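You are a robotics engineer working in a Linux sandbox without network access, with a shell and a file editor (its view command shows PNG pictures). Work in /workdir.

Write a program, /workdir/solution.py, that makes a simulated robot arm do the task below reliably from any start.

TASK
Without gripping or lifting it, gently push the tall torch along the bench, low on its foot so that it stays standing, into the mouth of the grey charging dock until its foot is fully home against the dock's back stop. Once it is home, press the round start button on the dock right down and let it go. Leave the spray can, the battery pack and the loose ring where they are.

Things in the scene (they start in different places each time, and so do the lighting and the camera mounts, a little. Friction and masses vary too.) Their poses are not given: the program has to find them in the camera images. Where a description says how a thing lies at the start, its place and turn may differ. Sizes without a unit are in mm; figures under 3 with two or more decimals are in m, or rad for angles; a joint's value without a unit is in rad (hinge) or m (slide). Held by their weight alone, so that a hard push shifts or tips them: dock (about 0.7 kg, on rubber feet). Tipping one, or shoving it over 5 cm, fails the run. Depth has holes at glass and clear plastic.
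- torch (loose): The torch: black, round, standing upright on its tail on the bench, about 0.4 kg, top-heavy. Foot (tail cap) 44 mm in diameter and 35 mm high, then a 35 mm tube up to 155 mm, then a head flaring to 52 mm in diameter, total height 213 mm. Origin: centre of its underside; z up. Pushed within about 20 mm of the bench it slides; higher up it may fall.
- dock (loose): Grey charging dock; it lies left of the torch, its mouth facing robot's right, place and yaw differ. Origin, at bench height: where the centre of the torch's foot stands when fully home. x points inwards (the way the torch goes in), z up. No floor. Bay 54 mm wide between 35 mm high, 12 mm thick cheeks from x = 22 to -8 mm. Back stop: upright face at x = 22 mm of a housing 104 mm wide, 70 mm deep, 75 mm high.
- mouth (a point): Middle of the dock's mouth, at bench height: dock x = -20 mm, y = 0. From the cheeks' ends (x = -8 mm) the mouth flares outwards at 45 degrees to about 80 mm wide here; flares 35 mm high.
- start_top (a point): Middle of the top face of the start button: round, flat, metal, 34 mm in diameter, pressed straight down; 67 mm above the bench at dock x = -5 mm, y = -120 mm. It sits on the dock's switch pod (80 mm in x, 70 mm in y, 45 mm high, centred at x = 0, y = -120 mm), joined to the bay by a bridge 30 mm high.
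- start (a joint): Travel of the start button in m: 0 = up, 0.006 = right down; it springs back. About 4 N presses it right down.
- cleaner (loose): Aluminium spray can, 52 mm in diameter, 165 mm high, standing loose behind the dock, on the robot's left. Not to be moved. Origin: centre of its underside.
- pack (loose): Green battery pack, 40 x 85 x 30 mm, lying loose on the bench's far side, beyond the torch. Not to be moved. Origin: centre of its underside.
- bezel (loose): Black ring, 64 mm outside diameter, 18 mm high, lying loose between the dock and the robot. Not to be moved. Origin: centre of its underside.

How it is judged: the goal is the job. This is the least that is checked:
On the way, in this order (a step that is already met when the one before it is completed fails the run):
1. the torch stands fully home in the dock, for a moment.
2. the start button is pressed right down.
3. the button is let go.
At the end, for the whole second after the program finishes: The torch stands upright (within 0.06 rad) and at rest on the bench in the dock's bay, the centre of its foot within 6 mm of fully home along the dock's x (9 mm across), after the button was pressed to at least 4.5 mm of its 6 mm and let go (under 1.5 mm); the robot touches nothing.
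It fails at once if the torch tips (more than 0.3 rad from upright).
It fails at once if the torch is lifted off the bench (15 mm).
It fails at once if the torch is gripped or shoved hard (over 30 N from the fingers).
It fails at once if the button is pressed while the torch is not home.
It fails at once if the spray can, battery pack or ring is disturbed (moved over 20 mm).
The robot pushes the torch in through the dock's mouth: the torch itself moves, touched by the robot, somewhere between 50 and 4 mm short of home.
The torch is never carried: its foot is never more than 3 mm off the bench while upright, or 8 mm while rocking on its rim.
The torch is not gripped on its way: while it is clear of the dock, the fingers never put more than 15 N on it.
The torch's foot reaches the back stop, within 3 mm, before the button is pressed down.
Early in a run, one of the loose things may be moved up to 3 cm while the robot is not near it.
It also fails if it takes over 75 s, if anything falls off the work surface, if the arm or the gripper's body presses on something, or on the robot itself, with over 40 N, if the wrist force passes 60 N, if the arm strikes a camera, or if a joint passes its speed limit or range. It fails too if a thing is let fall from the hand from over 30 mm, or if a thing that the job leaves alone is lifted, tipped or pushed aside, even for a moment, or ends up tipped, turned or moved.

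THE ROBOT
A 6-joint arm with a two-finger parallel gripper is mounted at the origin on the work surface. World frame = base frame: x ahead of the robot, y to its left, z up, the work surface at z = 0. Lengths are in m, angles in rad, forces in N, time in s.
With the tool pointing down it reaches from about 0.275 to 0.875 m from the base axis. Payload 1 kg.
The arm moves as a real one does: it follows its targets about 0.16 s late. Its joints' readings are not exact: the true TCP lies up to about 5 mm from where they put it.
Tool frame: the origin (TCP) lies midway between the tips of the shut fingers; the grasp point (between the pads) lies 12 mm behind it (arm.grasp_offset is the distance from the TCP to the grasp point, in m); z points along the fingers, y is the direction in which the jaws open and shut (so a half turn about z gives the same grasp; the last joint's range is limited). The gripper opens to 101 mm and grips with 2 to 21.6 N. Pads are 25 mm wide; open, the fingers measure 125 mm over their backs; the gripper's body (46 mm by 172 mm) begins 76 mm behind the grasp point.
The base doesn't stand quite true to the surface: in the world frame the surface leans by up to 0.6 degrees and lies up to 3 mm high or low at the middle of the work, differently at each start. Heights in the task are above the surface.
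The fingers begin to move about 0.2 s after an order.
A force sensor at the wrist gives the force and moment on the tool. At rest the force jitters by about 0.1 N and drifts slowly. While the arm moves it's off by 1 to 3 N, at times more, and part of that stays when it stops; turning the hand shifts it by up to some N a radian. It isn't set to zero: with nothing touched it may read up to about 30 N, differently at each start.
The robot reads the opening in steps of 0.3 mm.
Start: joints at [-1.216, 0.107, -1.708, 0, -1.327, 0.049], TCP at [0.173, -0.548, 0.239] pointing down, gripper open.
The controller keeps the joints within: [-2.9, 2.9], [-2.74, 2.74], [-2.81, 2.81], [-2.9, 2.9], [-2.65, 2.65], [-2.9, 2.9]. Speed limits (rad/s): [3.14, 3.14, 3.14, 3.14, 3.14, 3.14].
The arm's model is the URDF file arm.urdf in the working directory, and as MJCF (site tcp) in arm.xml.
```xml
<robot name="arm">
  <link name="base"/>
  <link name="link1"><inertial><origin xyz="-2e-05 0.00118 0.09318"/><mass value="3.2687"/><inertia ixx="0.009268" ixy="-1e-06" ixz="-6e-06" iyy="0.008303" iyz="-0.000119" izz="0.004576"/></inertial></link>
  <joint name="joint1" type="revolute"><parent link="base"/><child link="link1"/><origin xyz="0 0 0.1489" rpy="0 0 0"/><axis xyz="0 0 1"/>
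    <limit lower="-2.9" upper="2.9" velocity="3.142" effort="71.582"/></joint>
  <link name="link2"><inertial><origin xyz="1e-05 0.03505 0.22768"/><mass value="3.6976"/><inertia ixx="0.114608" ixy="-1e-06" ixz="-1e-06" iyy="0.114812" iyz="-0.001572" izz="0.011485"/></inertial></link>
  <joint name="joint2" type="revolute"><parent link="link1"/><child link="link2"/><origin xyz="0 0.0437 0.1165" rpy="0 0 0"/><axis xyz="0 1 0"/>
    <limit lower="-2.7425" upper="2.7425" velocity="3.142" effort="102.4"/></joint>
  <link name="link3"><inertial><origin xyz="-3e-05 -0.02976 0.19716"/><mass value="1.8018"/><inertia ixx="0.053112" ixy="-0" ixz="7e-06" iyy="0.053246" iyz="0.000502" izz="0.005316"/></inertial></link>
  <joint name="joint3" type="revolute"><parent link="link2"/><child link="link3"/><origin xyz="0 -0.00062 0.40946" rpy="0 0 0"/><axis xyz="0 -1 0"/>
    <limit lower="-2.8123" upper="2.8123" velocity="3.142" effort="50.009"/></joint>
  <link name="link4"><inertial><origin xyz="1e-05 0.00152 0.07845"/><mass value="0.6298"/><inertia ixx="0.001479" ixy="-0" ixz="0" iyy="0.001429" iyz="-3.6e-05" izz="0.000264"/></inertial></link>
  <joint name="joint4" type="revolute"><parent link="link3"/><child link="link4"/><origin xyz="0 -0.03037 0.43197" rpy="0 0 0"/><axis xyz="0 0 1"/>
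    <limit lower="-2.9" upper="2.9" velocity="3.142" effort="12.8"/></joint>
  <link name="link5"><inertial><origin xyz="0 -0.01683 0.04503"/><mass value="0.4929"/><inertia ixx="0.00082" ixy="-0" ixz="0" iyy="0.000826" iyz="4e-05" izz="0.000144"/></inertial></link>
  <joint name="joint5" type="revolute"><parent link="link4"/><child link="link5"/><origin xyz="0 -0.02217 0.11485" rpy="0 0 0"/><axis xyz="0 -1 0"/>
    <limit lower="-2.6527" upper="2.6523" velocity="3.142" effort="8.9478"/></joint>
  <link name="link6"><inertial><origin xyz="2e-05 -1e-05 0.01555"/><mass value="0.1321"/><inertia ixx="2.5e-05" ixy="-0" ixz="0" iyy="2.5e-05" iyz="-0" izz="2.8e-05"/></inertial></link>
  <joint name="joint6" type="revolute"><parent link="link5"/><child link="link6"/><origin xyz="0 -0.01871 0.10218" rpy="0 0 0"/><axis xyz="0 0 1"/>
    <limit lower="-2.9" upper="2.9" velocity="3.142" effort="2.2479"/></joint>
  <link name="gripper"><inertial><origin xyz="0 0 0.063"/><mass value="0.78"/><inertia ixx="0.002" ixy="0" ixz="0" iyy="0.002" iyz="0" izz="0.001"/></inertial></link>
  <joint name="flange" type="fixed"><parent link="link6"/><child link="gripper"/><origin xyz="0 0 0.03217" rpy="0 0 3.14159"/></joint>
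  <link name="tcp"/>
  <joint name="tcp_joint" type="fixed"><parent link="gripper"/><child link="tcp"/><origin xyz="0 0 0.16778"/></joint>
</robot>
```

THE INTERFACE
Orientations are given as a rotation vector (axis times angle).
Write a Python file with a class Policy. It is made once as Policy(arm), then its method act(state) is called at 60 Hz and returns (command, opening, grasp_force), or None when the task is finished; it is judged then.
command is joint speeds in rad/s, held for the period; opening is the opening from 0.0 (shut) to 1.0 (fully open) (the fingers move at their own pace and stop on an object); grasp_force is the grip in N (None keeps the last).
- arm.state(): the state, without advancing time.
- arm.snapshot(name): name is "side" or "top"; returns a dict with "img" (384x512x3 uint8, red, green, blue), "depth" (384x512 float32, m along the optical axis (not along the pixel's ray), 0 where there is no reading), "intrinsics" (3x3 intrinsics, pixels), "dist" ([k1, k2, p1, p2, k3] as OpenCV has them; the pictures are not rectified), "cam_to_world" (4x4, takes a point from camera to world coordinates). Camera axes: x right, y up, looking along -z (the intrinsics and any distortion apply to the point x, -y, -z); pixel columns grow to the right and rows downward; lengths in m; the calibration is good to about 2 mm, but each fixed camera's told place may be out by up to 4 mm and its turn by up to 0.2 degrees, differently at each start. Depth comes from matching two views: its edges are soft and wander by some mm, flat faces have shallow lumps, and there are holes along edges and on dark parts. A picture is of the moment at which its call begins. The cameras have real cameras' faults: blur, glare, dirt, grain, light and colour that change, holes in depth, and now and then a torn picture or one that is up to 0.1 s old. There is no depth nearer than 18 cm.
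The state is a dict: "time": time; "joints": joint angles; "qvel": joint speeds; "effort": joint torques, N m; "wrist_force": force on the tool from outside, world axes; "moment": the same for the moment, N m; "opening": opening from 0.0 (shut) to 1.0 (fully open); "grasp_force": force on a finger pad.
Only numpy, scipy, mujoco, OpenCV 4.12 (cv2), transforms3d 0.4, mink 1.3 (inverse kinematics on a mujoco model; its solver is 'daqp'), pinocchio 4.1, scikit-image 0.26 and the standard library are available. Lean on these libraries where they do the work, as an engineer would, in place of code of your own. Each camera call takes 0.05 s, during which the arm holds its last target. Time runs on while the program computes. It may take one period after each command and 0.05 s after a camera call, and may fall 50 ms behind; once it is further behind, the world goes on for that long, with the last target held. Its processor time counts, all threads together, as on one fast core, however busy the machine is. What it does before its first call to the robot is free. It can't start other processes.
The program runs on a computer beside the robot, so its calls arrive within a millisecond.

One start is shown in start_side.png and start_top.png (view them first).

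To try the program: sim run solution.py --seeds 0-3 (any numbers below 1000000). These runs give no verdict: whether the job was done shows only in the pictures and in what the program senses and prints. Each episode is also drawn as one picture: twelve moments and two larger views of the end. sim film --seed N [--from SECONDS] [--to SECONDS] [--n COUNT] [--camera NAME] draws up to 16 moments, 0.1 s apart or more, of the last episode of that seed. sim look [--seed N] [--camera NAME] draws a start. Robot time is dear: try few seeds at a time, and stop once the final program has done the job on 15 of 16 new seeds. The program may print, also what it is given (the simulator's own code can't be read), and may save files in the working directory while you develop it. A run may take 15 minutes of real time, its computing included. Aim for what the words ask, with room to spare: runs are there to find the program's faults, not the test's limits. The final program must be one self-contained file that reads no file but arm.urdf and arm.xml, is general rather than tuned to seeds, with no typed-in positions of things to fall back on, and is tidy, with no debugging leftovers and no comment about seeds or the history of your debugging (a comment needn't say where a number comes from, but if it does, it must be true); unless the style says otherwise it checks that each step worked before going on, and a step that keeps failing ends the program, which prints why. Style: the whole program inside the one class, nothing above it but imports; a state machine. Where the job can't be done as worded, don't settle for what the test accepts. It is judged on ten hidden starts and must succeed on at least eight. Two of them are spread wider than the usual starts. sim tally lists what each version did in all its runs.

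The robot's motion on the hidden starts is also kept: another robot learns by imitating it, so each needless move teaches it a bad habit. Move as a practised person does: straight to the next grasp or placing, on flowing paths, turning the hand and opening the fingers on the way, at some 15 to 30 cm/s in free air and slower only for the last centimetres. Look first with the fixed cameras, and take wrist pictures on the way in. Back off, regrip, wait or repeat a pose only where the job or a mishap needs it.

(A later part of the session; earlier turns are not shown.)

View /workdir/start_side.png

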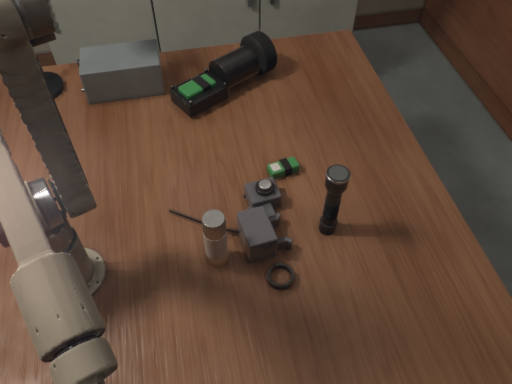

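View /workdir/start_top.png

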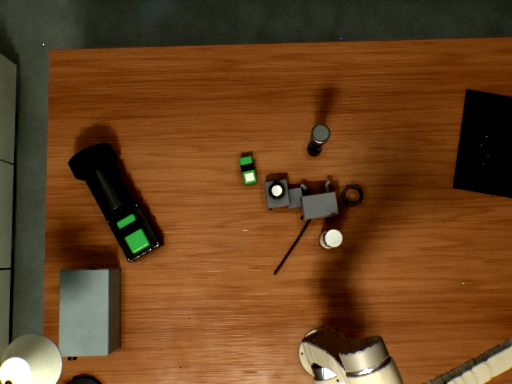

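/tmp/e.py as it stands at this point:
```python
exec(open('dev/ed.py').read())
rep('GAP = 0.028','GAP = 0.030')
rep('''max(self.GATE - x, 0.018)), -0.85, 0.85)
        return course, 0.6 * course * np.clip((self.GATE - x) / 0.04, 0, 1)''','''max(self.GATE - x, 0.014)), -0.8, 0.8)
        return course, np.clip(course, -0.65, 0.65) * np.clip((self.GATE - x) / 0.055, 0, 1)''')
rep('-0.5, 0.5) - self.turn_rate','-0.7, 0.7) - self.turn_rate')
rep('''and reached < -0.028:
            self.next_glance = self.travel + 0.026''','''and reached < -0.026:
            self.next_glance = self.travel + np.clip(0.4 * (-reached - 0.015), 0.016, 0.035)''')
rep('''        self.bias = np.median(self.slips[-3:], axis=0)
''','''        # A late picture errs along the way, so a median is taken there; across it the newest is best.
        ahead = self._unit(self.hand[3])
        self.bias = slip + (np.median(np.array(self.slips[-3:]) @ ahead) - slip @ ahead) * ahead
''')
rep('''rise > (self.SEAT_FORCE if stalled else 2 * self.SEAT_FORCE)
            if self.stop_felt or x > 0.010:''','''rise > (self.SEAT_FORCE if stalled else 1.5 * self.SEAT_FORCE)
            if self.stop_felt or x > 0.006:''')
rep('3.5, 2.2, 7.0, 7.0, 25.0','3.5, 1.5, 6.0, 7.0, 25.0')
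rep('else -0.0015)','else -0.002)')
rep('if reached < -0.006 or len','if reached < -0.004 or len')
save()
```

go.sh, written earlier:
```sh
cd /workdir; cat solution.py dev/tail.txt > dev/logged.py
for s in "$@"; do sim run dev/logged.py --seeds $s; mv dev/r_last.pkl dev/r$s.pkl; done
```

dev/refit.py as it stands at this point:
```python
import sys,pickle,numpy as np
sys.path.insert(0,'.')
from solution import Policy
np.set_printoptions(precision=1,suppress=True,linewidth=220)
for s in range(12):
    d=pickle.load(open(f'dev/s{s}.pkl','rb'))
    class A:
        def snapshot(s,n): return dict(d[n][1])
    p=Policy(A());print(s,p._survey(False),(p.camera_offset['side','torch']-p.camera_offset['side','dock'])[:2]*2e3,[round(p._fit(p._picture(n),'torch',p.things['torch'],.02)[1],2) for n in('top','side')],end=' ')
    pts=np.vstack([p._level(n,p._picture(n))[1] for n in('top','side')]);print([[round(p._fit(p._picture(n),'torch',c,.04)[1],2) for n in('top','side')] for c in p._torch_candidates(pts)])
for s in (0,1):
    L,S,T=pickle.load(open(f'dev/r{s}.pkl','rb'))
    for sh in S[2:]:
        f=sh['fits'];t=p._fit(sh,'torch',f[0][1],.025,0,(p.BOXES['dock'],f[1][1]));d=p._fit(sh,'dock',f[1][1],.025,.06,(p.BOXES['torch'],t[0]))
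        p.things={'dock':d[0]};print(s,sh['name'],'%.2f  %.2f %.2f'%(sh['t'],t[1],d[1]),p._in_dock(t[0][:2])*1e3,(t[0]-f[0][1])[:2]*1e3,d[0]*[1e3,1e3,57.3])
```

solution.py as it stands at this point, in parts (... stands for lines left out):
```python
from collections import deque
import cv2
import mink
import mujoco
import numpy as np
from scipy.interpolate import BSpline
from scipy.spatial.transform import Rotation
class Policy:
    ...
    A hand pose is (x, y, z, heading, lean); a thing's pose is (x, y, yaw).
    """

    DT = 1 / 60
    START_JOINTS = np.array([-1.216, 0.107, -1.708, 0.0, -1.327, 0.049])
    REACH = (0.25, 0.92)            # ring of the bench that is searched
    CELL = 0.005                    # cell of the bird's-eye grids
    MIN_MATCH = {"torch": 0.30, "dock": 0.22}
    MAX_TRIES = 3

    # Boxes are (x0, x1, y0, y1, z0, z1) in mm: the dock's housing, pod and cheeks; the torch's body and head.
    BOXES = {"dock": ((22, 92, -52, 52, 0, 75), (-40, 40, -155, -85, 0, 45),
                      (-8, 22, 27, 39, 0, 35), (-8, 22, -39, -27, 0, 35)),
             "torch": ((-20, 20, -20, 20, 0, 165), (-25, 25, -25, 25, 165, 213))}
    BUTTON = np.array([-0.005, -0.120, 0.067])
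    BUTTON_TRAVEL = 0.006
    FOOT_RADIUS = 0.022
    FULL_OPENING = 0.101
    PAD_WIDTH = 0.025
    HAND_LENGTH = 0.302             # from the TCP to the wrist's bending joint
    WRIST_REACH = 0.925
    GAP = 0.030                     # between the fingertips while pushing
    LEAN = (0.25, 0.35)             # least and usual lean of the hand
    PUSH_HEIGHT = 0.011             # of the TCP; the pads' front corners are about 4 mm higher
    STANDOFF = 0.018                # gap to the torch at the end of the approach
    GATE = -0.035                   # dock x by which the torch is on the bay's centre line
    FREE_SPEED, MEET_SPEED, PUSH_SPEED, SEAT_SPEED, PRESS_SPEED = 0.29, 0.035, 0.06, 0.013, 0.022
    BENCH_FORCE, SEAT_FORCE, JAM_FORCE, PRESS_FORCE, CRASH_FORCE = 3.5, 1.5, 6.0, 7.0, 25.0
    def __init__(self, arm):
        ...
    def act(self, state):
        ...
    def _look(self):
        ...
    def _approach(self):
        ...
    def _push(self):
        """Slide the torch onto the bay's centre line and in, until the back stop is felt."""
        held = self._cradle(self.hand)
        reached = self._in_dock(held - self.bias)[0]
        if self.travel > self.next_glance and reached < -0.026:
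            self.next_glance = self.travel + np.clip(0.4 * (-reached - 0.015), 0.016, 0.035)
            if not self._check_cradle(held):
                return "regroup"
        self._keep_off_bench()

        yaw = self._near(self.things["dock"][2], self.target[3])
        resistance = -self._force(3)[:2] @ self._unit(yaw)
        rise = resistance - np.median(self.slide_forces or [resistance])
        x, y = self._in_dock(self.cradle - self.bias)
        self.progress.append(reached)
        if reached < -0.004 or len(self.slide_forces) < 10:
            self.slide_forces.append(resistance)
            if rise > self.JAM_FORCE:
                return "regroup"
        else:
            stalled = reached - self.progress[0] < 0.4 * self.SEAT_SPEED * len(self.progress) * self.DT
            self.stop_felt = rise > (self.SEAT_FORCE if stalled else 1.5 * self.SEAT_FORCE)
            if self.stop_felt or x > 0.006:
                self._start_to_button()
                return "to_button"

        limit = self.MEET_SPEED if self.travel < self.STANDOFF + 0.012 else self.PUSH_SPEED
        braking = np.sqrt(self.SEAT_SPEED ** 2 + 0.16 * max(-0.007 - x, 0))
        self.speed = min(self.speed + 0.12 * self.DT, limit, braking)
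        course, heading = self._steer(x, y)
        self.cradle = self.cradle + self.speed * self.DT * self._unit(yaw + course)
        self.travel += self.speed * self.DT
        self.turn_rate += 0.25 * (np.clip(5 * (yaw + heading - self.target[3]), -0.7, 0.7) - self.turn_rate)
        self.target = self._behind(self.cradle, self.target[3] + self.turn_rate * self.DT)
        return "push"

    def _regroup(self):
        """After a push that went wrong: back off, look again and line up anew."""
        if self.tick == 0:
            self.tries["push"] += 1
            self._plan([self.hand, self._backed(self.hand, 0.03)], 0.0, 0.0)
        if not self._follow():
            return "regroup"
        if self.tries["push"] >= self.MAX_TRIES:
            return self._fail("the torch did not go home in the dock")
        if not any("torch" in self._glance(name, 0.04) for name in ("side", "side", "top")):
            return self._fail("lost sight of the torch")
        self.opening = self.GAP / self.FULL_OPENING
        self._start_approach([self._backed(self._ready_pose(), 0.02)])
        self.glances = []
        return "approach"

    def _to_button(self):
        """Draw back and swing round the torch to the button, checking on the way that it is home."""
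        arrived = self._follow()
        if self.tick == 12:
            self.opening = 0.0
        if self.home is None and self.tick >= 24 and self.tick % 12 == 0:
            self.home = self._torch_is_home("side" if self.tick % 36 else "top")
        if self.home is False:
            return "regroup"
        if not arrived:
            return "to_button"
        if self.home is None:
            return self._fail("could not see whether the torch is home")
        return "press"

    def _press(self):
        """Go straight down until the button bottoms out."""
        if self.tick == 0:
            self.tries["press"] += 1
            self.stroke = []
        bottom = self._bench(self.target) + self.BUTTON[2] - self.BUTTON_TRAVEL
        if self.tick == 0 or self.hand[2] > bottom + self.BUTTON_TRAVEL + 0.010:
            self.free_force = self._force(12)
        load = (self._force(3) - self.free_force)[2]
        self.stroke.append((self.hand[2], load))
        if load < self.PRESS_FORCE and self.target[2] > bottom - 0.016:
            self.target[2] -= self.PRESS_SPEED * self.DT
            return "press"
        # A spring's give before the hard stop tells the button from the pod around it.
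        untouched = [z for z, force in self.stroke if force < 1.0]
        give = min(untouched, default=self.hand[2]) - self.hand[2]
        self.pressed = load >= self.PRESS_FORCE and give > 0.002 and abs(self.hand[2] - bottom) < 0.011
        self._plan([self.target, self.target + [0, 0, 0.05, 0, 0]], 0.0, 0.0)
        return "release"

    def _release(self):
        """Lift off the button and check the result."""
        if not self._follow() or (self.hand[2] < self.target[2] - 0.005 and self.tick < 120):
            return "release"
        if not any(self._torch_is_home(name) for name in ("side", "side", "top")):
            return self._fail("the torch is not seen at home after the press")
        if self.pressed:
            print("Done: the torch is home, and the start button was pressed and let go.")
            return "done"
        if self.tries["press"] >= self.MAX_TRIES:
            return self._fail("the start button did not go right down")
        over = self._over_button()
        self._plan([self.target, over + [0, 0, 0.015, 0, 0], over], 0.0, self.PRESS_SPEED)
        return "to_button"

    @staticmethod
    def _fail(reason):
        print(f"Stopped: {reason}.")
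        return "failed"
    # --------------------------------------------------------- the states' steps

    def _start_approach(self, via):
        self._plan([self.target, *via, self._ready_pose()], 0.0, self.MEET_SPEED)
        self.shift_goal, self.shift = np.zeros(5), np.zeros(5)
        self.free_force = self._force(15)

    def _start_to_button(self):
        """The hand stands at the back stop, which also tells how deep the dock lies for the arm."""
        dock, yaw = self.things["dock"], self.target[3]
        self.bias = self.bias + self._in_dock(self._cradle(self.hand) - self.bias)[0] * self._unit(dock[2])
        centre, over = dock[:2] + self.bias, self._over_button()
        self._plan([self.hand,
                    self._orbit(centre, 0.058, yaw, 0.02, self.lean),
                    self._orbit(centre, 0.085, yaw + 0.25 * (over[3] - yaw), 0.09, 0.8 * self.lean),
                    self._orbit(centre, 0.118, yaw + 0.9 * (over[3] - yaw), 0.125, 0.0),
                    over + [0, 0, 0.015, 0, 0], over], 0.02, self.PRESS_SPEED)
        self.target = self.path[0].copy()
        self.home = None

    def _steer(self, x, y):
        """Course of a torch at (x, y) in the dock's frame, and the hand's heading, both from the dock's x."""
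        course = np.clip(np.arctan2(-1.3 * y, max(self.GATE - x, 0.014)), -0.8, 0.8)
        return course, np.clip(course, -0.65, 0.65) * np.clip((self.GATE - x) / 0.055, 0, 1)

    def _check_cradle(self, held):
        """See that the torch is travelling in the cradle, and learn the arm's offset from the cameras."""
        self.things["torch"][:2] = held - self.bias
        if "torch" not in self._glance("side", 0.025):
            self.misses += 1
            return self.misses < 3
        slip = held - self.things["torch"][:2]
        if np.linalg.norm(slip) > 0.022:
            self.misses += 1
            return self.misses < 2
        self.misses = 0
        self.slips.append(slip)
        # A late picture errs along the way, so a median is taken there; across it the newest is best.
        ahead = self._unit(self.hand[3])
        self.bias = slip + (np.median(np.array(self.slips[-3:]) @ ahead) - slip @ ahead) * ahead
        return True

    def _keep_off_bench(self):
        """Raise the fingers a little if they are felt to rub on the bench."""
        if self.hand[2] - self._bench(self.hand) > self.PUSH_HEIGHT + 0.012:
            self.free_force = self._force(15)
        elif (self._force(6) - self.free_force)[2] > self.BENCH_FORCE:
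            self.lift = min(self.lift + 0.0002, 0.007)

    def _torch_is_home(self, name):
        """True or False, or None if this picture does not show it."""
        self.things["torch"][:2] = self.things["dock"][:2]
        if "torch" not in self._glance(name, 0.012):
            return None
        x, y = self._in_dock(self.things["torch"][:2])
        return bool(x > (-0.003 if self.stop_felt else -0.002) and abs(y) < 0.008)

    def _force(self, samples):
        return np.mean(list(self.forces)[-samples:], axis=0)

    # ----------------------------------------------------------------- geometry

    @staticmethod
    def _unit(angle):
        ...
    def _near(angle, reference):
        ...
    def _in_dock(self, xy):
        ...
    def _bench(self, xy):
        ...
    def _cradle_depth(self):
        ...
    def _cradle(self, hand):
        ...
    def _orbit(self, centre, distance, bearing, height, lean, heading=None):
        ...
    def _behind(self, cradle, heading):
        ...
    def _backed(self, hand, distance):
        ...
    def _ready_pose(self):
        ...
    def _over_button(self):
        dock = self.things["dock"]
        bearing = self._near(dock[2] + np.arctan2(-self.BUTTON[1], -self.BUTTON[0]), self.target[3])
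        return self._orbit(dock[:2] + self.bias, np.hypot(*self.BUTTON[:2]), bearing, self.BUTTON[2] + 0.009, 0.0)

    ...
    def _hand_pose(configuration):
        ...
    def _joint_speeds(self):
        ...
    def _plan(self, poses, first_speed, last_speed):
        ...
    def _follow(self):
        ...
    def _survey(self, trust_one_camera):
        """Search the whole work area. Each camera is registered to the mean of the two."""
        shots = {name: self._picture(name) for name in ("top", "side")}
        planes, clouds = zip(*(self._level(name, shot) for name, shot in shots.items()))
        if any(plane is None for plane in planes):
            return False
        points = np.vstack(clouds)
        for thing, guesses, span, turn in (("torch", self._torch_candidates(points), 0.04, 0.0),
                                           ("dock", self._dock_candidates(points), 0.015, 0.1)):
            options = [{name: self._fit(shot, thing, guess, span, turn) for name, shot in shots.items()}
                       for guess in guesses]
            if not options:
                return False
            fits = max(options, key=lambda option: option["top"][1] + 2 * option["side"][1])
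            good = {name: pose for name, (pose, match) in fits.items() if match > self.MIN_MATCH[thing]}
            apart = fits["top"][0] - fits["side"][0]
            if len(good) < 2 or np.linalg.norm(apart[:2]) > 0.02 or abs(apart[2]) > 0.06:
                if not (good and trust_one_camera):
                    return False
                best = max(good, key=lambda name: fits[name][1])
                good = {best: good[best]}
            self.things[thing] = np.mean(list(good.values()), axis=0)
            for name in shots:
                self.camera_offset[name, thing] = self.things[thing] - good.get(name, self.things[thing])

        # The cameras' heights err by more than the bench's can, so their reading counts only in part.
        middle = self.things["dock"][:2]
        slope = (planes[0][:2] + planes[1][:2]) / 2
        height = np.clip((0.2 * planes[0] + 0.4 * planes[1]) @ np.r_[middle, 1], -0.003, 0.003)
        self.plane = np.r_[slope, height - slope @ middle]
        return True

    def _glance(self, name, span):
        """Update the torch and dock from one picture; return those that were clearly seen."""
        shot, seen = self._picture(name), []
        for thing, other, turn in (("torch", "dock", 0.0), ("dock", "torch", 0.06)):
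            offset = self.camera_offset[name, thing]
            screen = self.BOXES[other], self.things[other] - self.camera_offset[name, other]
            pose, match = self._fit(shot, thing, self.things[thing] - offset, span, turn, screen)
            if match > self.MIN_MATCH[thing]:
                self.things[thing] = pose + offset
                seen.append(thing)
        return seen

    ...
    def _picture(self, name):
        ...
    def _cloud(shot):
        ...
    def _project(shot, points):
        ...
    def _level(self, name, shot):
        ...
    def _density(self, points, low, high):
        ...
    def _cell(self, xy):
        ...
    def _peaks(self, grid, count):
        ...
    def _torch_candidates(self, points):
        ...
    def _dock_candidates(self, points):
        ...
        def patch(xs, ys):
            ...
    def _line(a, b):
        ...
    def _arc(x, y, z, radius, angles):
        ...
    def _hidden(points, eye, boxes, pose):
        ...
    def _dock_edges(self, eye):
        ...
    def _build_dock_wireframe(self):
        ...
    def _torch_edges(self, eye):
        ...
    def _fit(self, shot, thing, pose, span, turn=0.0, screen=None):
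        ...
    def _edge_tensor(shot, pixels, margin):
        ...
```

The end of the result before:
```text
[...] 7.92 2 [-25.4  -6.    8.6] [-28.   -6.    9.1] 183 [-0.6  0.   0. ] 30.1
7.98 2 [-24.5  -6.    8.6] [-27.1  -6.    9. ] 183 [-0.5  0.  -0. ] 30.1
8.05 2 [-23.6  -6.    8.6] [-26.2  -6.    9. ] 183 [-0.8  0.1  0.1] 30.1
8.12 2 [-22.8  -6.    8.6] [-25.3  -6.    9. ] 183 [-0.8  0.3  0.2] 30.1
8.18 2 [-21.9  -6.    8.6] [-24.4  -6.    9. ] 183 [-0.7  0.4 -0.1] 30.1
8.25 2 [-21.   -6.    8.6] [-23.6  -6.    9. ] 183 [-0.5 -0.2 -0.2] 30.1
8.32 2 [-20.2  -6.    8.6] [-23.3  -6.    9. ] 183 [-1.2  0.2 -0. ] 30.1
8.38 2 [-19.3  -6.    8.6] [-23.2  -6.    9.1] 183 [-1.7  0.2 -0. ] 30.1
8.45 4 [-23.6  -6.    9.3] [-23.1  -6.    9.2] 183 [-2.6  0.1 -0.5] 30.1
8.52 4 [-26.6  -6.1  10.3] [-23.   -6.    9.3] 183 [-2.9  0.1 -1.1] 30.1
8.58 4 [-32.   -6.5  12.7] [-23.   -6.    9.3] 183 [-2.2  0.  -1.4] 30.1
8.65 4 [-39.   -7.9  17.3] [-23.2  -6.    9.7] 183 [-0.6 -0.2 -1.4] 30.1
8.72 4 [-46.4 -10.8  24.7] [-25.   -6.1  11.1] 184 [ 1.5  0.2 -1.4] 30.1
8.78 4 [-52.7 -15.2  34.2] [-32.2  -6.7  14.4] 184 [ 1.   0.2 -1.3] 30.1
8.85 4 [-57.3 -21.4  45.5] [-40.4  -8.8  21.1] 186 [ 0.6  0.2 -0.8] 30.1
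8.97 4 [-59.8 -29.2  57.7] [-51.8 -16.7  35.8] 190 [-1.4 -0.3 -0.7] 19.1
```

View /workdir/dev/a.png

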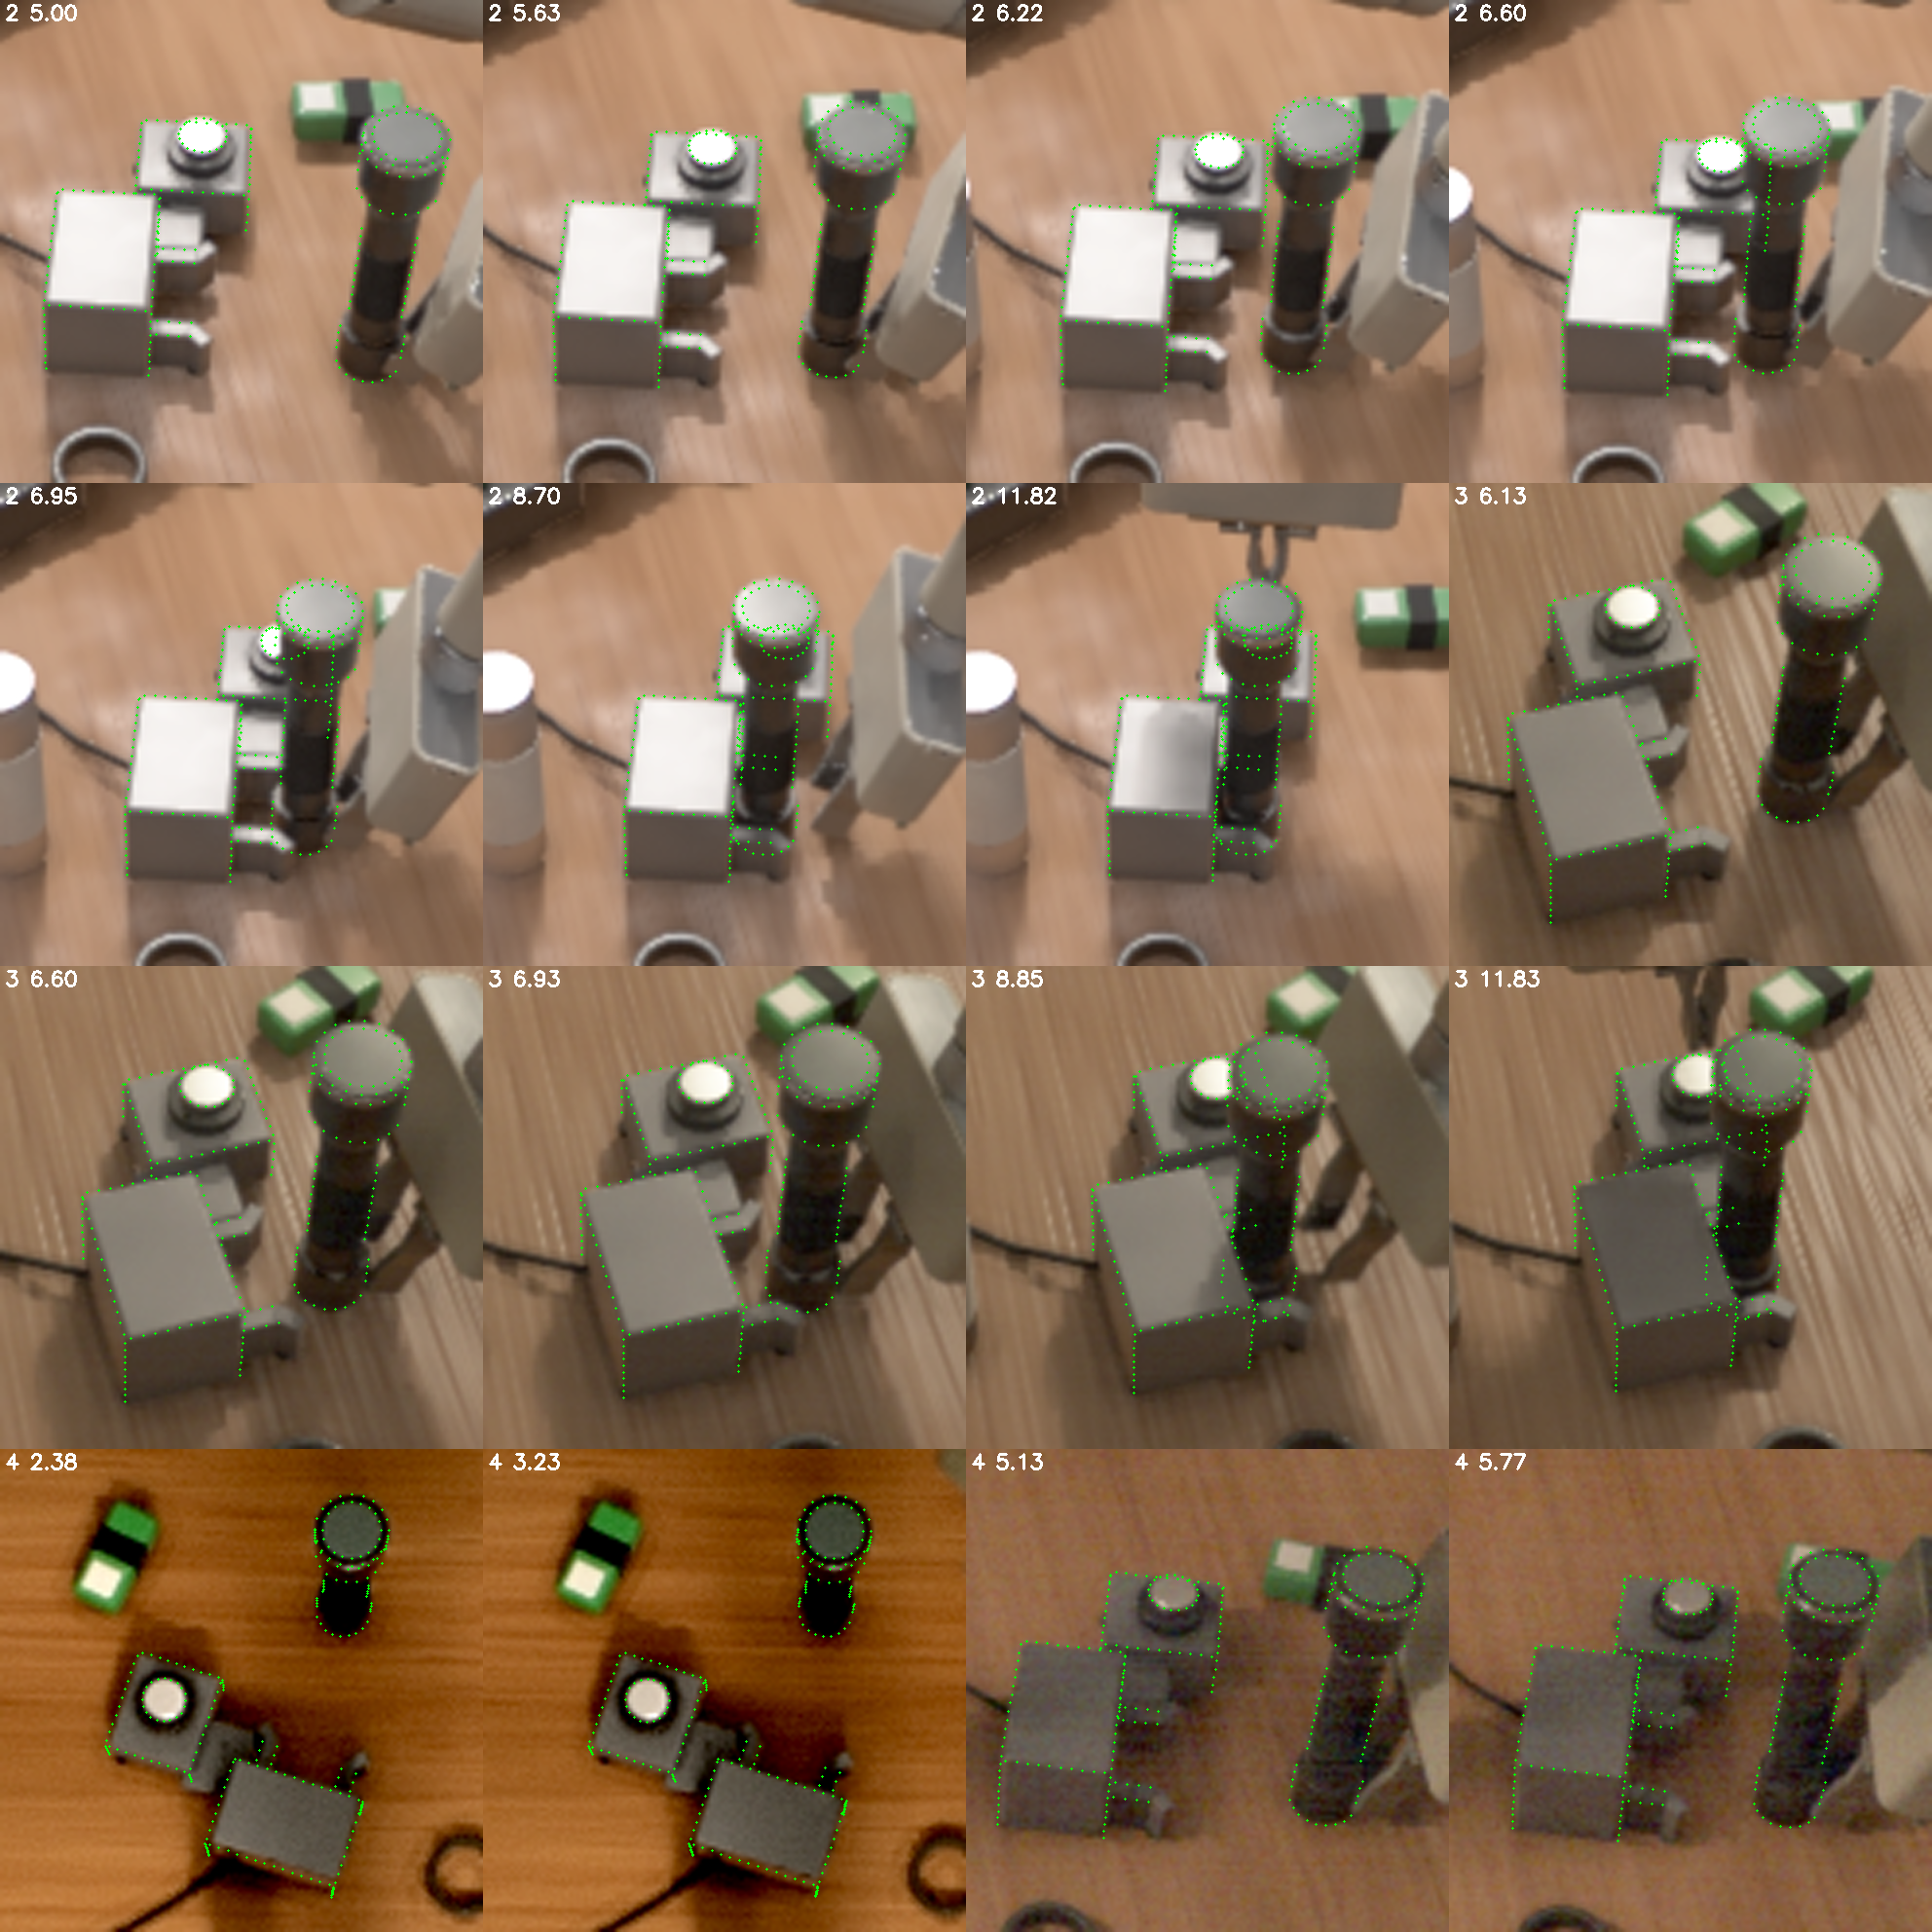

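```bash
cd /workdir; cat > dev/fm.py <<'E'
import sys,pickle,numpy as np
sys.path.insert(0,'.')
from solution import Policy
p=Policy(None);R={}
for s in (0,1,2,3,4):
    L,S,T=pickle.load(open(f'dev/r{s}.pkl','rb'))
    for sh in S[2:]:
        f=sh['fits']
        for a in np.arange(0,6.28,.785):
            for th,i,turn in(('torch',0,0),('dock',1,.06)):
                r=p._fit(sh,th,f[i][2]+[.075*np.cos(a),.075*np.sin(a),0],.035,turn)
                R.setdefault((sh['name'],th),[]).append(r[1])
for k,v in R.items(): print(k,np.percentile(v,[50,90,99,100]).round(2))
E
python dev/fm.py
cat > /tmp/e.py <<'E'
exec(open('dev/ed.py').read())
rep('''    MIN_MATCH = {"torch": 0.30, "dock": 0.22}
''','''    MIN_MATCH = {("top", "torch"): 0.34, ("side", "torch"): 0.26, ("top", "dock"): 0.24, ("side", "dock"): 0.24}
''')
rep('''if match > self.MIN_MATCH[thing]}''','''if match > self.MIN_MATCH[name, thing]}''')
rep('''if match > self.MIN_MATCH[thing]:''','''if match > self.MIN_MATCH[name, thing]:''')
rep('''            if not self._check_cradle(held):
                return "regroup"
''','''            if not self._check_cradle(held):
                return self._abandon_push("the torch slipped off the fingers")
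''')
rep('''            if rise > self.JAM_FORCE:
                return "regroup"
''','''            if rise > self.JAM_FORCE:
                return self._abandon_push("the torch jammed on its way in")
''')
rep('''        held = self._cradle(self.hand)
        reached = self._in_dock(held - self.bias)[0]''','''        self.held = self._cradle(self.hand)
        reached = self._in_dock(self.held - self.bias)[0]''')
rep('self._check_cradle(held):','self._check_cradle():')
between('''        if self.tick == 0:
            self.tries["push"] += 1''','    def _press(','''        if self.tick == 0:
            self.tries["push"] += 1
            self._plan([self.target, self._backed(self.target, 0.025)], 0.0, 0.0)
        if not self._follow():
            return "regroup"
        if self.tries["push"] >= self.MAX_TRIES:
            return self._fail(f"{self.trouble} ({self.MAX_TRIES} pushes tried)")
        if not any("torch" in self._glance(name, 0.04) for name in ("side", "side", "top")):
            return self._fail(f"{self.trouble}, and it can no longer be seen standing")
        print(f"Pushing again: {self.trouble}.")
        torch, inwards = self.things["torch"][:2], self._unit(self.things["dock"][2])
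        if self._in_dock(torch)[0] > self.GATE:
            self.bias = self.bias + np.clip((self.held - self.bias - torch) @ inwards, -0.01, 0.01) * inwards
        self.opening = self.GAP / self.FULL_OPENING
        ready = self._ready_pose()
        self._start_approach([self._orbit(torch + self.bias, 0.075, (self.target[3] + ready[3]) / 2,
                                          self.target[2] - self._bench(torch), self.lean),
                              self._backed(ready, 0.02)])
        self.glances = []
        return "approach"

    def _to_button(self):
        """Draw back and swing round the torch to the button, checking on the way that it is home."""
        arrived = self._follow()
        if self.tick == 12:
            self.opening = 0.0
        if self.home is None and self.tick in (24, 42):
            self.home = self._torch_is_home(["side"])
        if self.home is None and arrived:
            self.home = self._torch_is_home(["top", "side"])
            if self.home is None:
                self.home = self.stop_felt
        if self.home is False:
            self.trouble = "the torch did not reach the back stop"
            return "regroup"
        return "press" if arrived else "to_button"

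''')
rep('''        if not any(self._torch_is_home(name) for name in ("side", "side", "top")):
            return self._fail("the torch is not seen at home after the press")''','''        if self._torch_is_home(["side", "top"]) is False:
            return self._fail("the torch is no longer home after the press")''')
between('    def _start_to_button(','        self._plan([self.hand,','''    def _abandon_push(self, trouble):
        self.trouble = trouble
        self.target[:2] = self.hand[:2]
        return "regroup"

    def _start_to_button(self):
        """The hand stands at the back stop, which also tells how deep the dock lies for the arm."""
        dock, yaw = self.things["dock"], self.target[3]
        self.button_bias = self.bias + self._in_dock(self.held - self.bias)[0] * self._unit(dock[2])
        centre, over = dock[:2] + self.button_bias, self._over_button()
''')
rep('''self._orbit(dock[:2] + self.bias, np.hypot(*self.BUTTON[:2]), bearing, self.BUTTON[2] + 0.009, 0.0)''','''self._orbit(dock[:2] + self.button_bias, np.hypot(*self.BUTTON[:2]), bearing,
                           self.BUTTON[2] + 0.009, 0.0)''')
between('    def _check_cradle(','        self.misses = 0\n        self.slips','''    def _check_cradle(self):
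        """Learn the arm's offset from the cameras; False if the torch is twice seen out of the cradle."""
        self.things["torch"][:2] = self.held - self.bias
        if "torch" not in self._glance("side", 0.033):
            return True
        slip = self.held - self.things["torch"][:2]
        if np.linalg.norm(slip) > 0.022:
            self.misses += 1
            return self.misses < 2
''')
between('    def _torch_is_home(','    def _force(','''    def _torch_is_home(self, cameras):
        """True, False (confirmed by a second picture), or None if the cameras do not show the torch."""
        for name in cameras:
            for _ in range(2):
                self.things["torch"][:2] = self.things["dock"][:2]
                if "torch" not in self._glance(name, 0.02):
                    break
                x, y = self._in_dock(self.things["torch"][:2])
                if x > (-0.003 if self.stop_felt else -0.002) and abs(y) < 0.008:
                    return True
            else:
                return False
        return None

''')
save()
E
python /tmp/e.py; python dev/off.py | grep -c ^done;  bash dev/go.sh 5 6 7 8 9 10 11 | grep -v "drawn\|^1 run\|printed"
```

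```text
('top', 'torch') [0.11 0.17 0.23 0.29]
('top', 'dock') [0.1  0.12 0.16 0.17]
('side', 'torch') [0.13 0.17 0.21 0.22]
('side', 'dock') [0.12 0.16 0.2  0.2 ]
25
seed 5: ran (13.8 s)
  peaks (forces smoothed over 0.04 s; joint_speed as a share of its limit): {'wrist_N': 11.18, 'joint_speed': 0.41}
    0.00 look->approach torch [0.66  0.229] dock [0.501 0.241 2.992] lean 0.35 tries 1
      2.65 approach top 0.54 d[0. 0. 0.] | 0.36 d[-0.3 -0.1 -4.8] rel [-159.2  -12.2] bias [0. 0.]
      3.50 approach top 0.48 d[0.  0.3 0. ] | 0.37 d[-0.1  0.1  4.8] rel [-159.3  -11.7] bias [0. 0.]
    4.28 approach->push 
      5.38 push side 0.46 d[ 3.3 -4.   0. ] | 0.36 d[0.3 0.  0. ] rel [-148.3   -6.6] bias [0. 0.]
      6.02 push side 0.43 d[ 0.  -0.7  0. ] | 0.36 d[0. 0. 0.] rel [-114.6   -3.2] bias [-3.3  4. ]
      6.65 push side 0.41 d[0.3 0.7 0. ] | 0.36 d[ 0.1 -0.1 -4.8] rel [-79.7  -2.8] bias [-3.3  4.7]
      7.13 push side 0.36 d[ 0.7 -0.3  0. ] | 0.34 d[-0.1  0.4  4.8] rel [-54.5  -0.3] bias [-3.4  4. ]
      7.47 push side 0.34 d[ 0.  -0.3  0. ] | 0.35 d[ 0.5 -0.5 -4.8] rel [-36.2  -0.1] bias [-3.6  4.3]
    8.87 push->to_button True bias [-3.6  4.6] lift 0.0 rise 1.6
      9.28 to_button side 0.35 d[1.9 0.  0. ] | 0.33 d[-0.1  1.   7.2] rel [-2.1  0.7] bias [-3.6  4.6]
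    10.58 to_button->press 
    11.73 press->release bottom -3.4 give 5.8 True
      12.45 release side 0.39 d[ 1.5 -1.5  0. ] | 0.34 d[ 0.2  0.2 -4.8] rel [-1.5  1.4] bias [-3.6  4.6]
    Done: the torch is home, and the start button was pressed and let go.
    12.45 release->done 
seed 6: ran (12.4 s)
  peaks (forces smoothed over 0.04 s; joint_speed as a share of its limit): {'wrist_N': 11.88, 'joint_speed': 0.44}
    0.00 look->approach torch [0.678 0.039] dock [0.563 0.062 3.056] lean 0.35 tries 1
      2.15 approach top 0.54 d[0.  0.3 0. ] | 0.37 d[-0.3 -0.5 -4.8] rel [-117.    11.8] bias [0. 0.]
      3.02 approach top 0.50 d[-0.3 -0.3  0. ] | 0.38 d[-1.3 -1.5 -4.8] rel [-118.   10.] bias [0. 0.]
    3.78 approach->push 
      4.88 push side 0.50 d[ 4.3 -2.7  0. ] | 0.41 d[ 1.6  2.3 12. ] rel [-107.1   13.8] bias [0. 0.]
      5.52 push side 0.46 d[ 0.3 -0.7  0. ] | 0.41 d[0.3 0.  0. ] rel [-73.5   7.6] bias [-4.3  2.7]
      5.97 push side 0.46 d[-0.3  0.7  0. ] | 0.39 d[-0.3  0.   0. ] rel [-50.    1.2] bias [-4.4  3.3]
      6.30 push side 0.43 d[0.  0.3 0. ] | 0.39 d[ 0.1 -0.2 -4.8] rel [-32.5  -0.8] bias [-4.3  2.6]
    7.65 push->to_button True bias [-4.3  2.3] lift 0.0 rise 1.6
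      8.07 to_button side 0.46 d[1.1 0.4 0. ] | 0.37 d[ 0.2 -0.6 -4.8] rel [-0.8 -1. ] bias [-4.3  2.3]
    9.35 to_button->press 
    10.33 press->release bottom 0.3 give 6.0 True
      11.05 release side 0.43 d[0.7 0.7 0. ] | 0.35 d[0.  0.4 0. ] rel [-0.7 -0.4] bias [-4.3  2.3]
    Done: the torch is home, and the start button was pressed and let go.
    11.05 release->done 
seed 7: ran (13.22 s, 0.05 s of it while the program computed)
  peaks (forces smoothed over 0.04 s; joint_speed as a share of its limit): {'wrist_N': 12.27, 'joint_speed': 0.4}
    0.00 look->approach torch [0.601 0.123] dock [0.465 0.187 2.955] lean 0.35 tries 1
      2.27 approach top 0.60 d[0. 0. 0.] | 0.39 d[-0.6 -0.1 -4.8] rel [-146.3   36.1] bias [0. 0.]
      3.12 approach top 0.57 d[0. 0. 0.] | 0.38 d[0.3 0.1 4.8] rel [-145.8   37. ] bias [0. 0.]
    3.80 approach->push 
      4.90 push side 0.47 d[ 1.7 -3.3  0. ] | 0.46 d[0.3 0.  0. ] rel [-135.    34.2] bias [0. 0.]
      5.53 push side 0.44 d[-0.3 -0.3  0. ] | 0.45 d[-0.3 -0.1 -4.8] rel [-103.    20.5] bias [-1.7  3.3]
      6.17 push side 0.42 d[0.7 0.3 0. ] | 0.43 d[0. 0. 0.] rel [-71.    7.9] bias [-1.4  3.7]
      6.60 push side 0.42 d[0. 0. 0.] | 0.42 d[0.3 0.  0. ] rel [-47.8   2. ] bias [-1.7  3.2]
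      6.93 push side 0.39 d[-0.3  0.7  0. ] | 0.40 d[0.  0.3 0. ] rel [-30.4  -0.1] bias [-1.7  3.2]
    8.45 push->to_button True bias [-1.9  2.6] lift 0.0 rise 1.7
      8.87 to_button side 0.45 d[-1.9  0.7  0. ] | 0.37 d[-0.2  0.1  4.8] rel [ 1.7 -0.3] bias [-1.9  2.6]
    10.17 to_button->press 
    11.15 press->release bottom 0.3 give 6.0 True
      11.87 release side 0.39 d[-2.2  0.4  0. ] | 0.38 d[-0.4  0.   0. ] rel [ 1.9 -0. ] bias [-1.9  2.6]
    Done: the torch is home, and the start button was pressed and let go.
    11.87 release->done 
seed 8: ran (12.75 s)
  peaks (forces smoothed over 0.04 s; joint_speed as a share of its limit): {'wrist_N': 13.6, 'joint_speed': 0.44}
    0.00 look->approach torch [0.561 0.168] dock [ 0.444  0.133 -2.944] lean 0.35 tries 1
      2.32 approach top 0.55 d[0. 0. 0.] | 0.44 d[ 0.3 -0.3  0. ] rel [-121.8  -12.2] bias [0. 0.]
      3.17 approach top 0.46 d[0. 0. 0.] | 0.43 d[-0.7 -0.3  0. ] rel [-122.5  -12.4] bias [0. 0.]
    4.02 approach->push 
      5.12 push side 0.42 d[ 1. -5.  0.] | 0.40 d[0.  0.7 0. ] rel [-108.2   -4.4] bias [0. 0.]
      5.75 push side 0.40 d[ 3.3 -2.   0. ] | 0.40 d[0. 0. 0.] rel [-77.1   1.7] bias [-1.  5.]
      6.20 push side 0.35 d[0.7 1.  0. ] | 0.38 d[0.9 0.2 4.8] rel [-52.    0.3] bias [-3.   7.3]
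      6.53 push side 0.33 d[-0.3  0.   0. ] | 0.38 d[0. 0. 0.] rel [-34.1  -0.1] bias [-3.7  6.3]
    7.93 push->to_button True bias [-3.7  6.3] lift 0.0 rise 1.6
      8.35 to_button side 0.34 d[1.1 0.7 0. ] | 0.38 d[ -0.7  -0.6 -12. ] rel [-2. -1.] bias [-3.7  6.3]
    9.63 to_button->press 
    10.68 press->release bottom -1.7 give 5.4 True
      11.40 release side 0.43 d[1.9 1.1 0. ] | 0.38 d[0. 0. 0.] rel [-2.  -0.7] bias [-3.7  6.3]
    Done: the torch is home, and the start button was pressed and let go.
    11.40 release->done 
seed 9: ran (13.04 s, 0.06 s of it while the program computed)
  peaks (forces smoothed over 0.04 s; joint_speed as a share of its limit): {'wrist_N': 12.66, 'joint_speed': 0.46}
    0.00 look->approach torch [0.666 0.111] dock [ 0.532  0.127 -2.943] lean 0.35 tries 1
      2.38 approach top 0.49 d[0. 1. 0.] | 0.36 d[ -2.3  -1.2 -12. ] rel [-131.6   39.5] bias [0. 0.]
      3.23 approach top 0.46 d[ 0.  -0.3  0. ] | 0.37 d[1.5 1.1 9.6] rel [-129.4   41.8] bias [0. 0.]
    3.98 approach->push 
      5.08 push side 0.49 d[ 5.  -1.7  0. ] | 0.45 d[0.7 0.  0. ] rel [-121.3   37. ] bias [0. 0.]
      5.71 push side 0.49 d[-0.3  0.7  0. ] | 0.43 d[0. 0. 0.] rel [-90.6  20.2] bias [-5.   1.7]
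      6.28 push side 0.44 d[0.  0.7 0. ] | 0.43 d[0. 0. 0.] rel [-62.6   7. ] bias [-4.9  1.1]
      6.64 push side 0.41 d[0.3 0.3 0. ] | 0.43 d[0. 0. 0.] rel [-44.5   1.3] bias [-4.9  0.4]
      6.99 push side 0.35 d[0. 0. 0.] | 0.43 d[0. 0. 0.] rel [-26.3  -0.1] bias [-4.9  0.1]
    8.26 push->to_button True bias [-4.9  0.1] lift 0.0 rise 1.6
      8.68 to_button side 0.40 d[0.4 0.  0. ] | 0.42 d[ 0.4 -0.4  0. ] rel [-0.1 -0.4] bias [-4.9  0.1]
    9.96 to_button->press 
    10.97 press->release bottom -0.5 give 5.8 True
      11.69 release side 0.41 d[-0.4  0.4  0. ] | 0.42 d[0. 0. 0.] rel [ 0.3 -0.4] bias [-4.9  0.1]
    Done: the torch is home, and the start button was pressed and let go.
    11.69 release->done 
seed 10: ran (13.12 s)
  peaks (forces smoothed over 0.04 s; joint_speed as a share of its limit): {'wrist_N': 11.65, 'joint_speed': 0.43}
    0.00 look->approach torch [0.713 0.051] dock [0.571 0.049 2.901] lean 0.35 tries 1
      2.28 approach top 0.54 d[-0.3  0.   0. ] | 0.40 d[0.3 0.4 4.8] rel [-137.6  -34.5] bias [0. 0.]
      3.15 approach top 0.49 d[ 0.3 -0.3  0. ] | 0.40 d[0.3 0.  0. ] rel [-137.6  -34.2] bias [0. 0.]
    4.00 approach->push 
      5.10 push side 0.49 d[ 3.3 -2.7  0. ] | 0.46 d[-0.6 -0.4 -4.8] rel [-128.8  -27.7] bias [0. 0.]
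      5.73 push side 0.43 d[ 0.  -0.3  0. ] | 0.44 d[0. 0. 0.] rel [-96.8 -15.5] bias [-3.3  2.7]
      6.33 push side 0.41 d[0.3 0.  0. ] | 0.43 d[0. 0. 0.] rel [-65.4  -6. ] bias [-3.4  3. ]
      6.73 push side 0.39 d[-0.3  0.3  0. ] | 0.44 d[0. 0. 0.] rel [-44.1  -1.7] bias [-3.3  3. ]
      7.08 push side 0.36 d[ 0.  -0.3  0. ] | 0.42 d[ 0.1  0.2 -4.8] rel [-26.5   0.1] bias [-3.4  2.7]
    8.33 push->to_button True bias [-3.4  3. ] lift 0.0 rise 1.5
      8.75 to_button side 0.40 d[1.5 0.  0. ] | 0.43 d[-0.1  0.3  7.2] rel [-1.7 -0.1] bias [-3.4  3. ]
    10.03 to_button->press 
    11.05 press->release bottom -0.4 give 5.7 True
      11.77 release side 0.40 d[ 1.5 -0.4  0. ] | 0.43 d[0. 0. 0.] rel [-1.5  0. ] bias [-3.4  3. ]
    Done: the torch is home, and the start button was pressed and let go.
    11.77 release->done 
seed 11: ran (12.97 s, 0.05 s of it while the program computed)
  peaks (forces smoothed over 0.04 s; joint_speed as a share of its limit): {'wrist_N': 13.24, 'joint_speed': 0.39}
    0.00 look->approach torch [0.576 0.042] dock [0.443 0.131 2.805] lean 0.35 tries 1
      2.00 approach top 0.66 d[-0.3 -0.3  0. ] | 0.37 d[ 1.6 -0.5 16.8] rel [-152.9   43. ] bias [0. 0.]
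      2.85 approach top 0.59 d[-1.   0.7  0. ] | 0.36 d[0.7 0.  0. ] rel [-151.1   42.9] bias [0. 0.]
    3.52 approach->push 
      4.62 push side 0.53 d[ 2. -5.  0.] | 0.43 d[ -2.6   0.6 -16.8] rel [-145.3   38. ] bias [0. 0.]
      5.25 push side 0.49 d[-0.3  0.   0. ] | 0.42 d[0. 0. 0.] rel [-113.    24.4] bias [-2.  5.]
      5.88 push side 0.45 d[0.  0.3 0. ] | 0.40 d[0.2 0.1 4.8] rel [-80.   12.1] bias [-1.8  5.1]
      6.38 push side 0.41 d[0.  0.7 0. ] | 0.41 d[ 0.1 -0.1 -4.8] rel [-54.4   2.9] bias [-1.8  4.8]
      6.72 push side 0.40 d[0.  0.3 0. ] | 0.40 d[0.1 0.2 4.8] rel [-37.1   0.1] bias [-2.   4.3]
    8.10 push->to_button True bias [-2.   3.9] lift 0.0 rise 1.6
      8.52 to_button side 0.37 d[1.9 0.  0. ] | 0.39 d[0.7 0.2 9.6] rel [-1.2 -0.2] bias [-2.   3.9]
    9.82 to_button->press 
    10.90 press->release bottom -2.0 give 5.4 True
      11.62 release side 0.42 d[0.7 0.  0. ] | 0.41 d[-1.  -0.1 -7.2] rel [-1.6 -0.7] bias [-2.   3.9]
    Done: the torch is home, and the start button was pressed and let go.
    11.62 release->done
```

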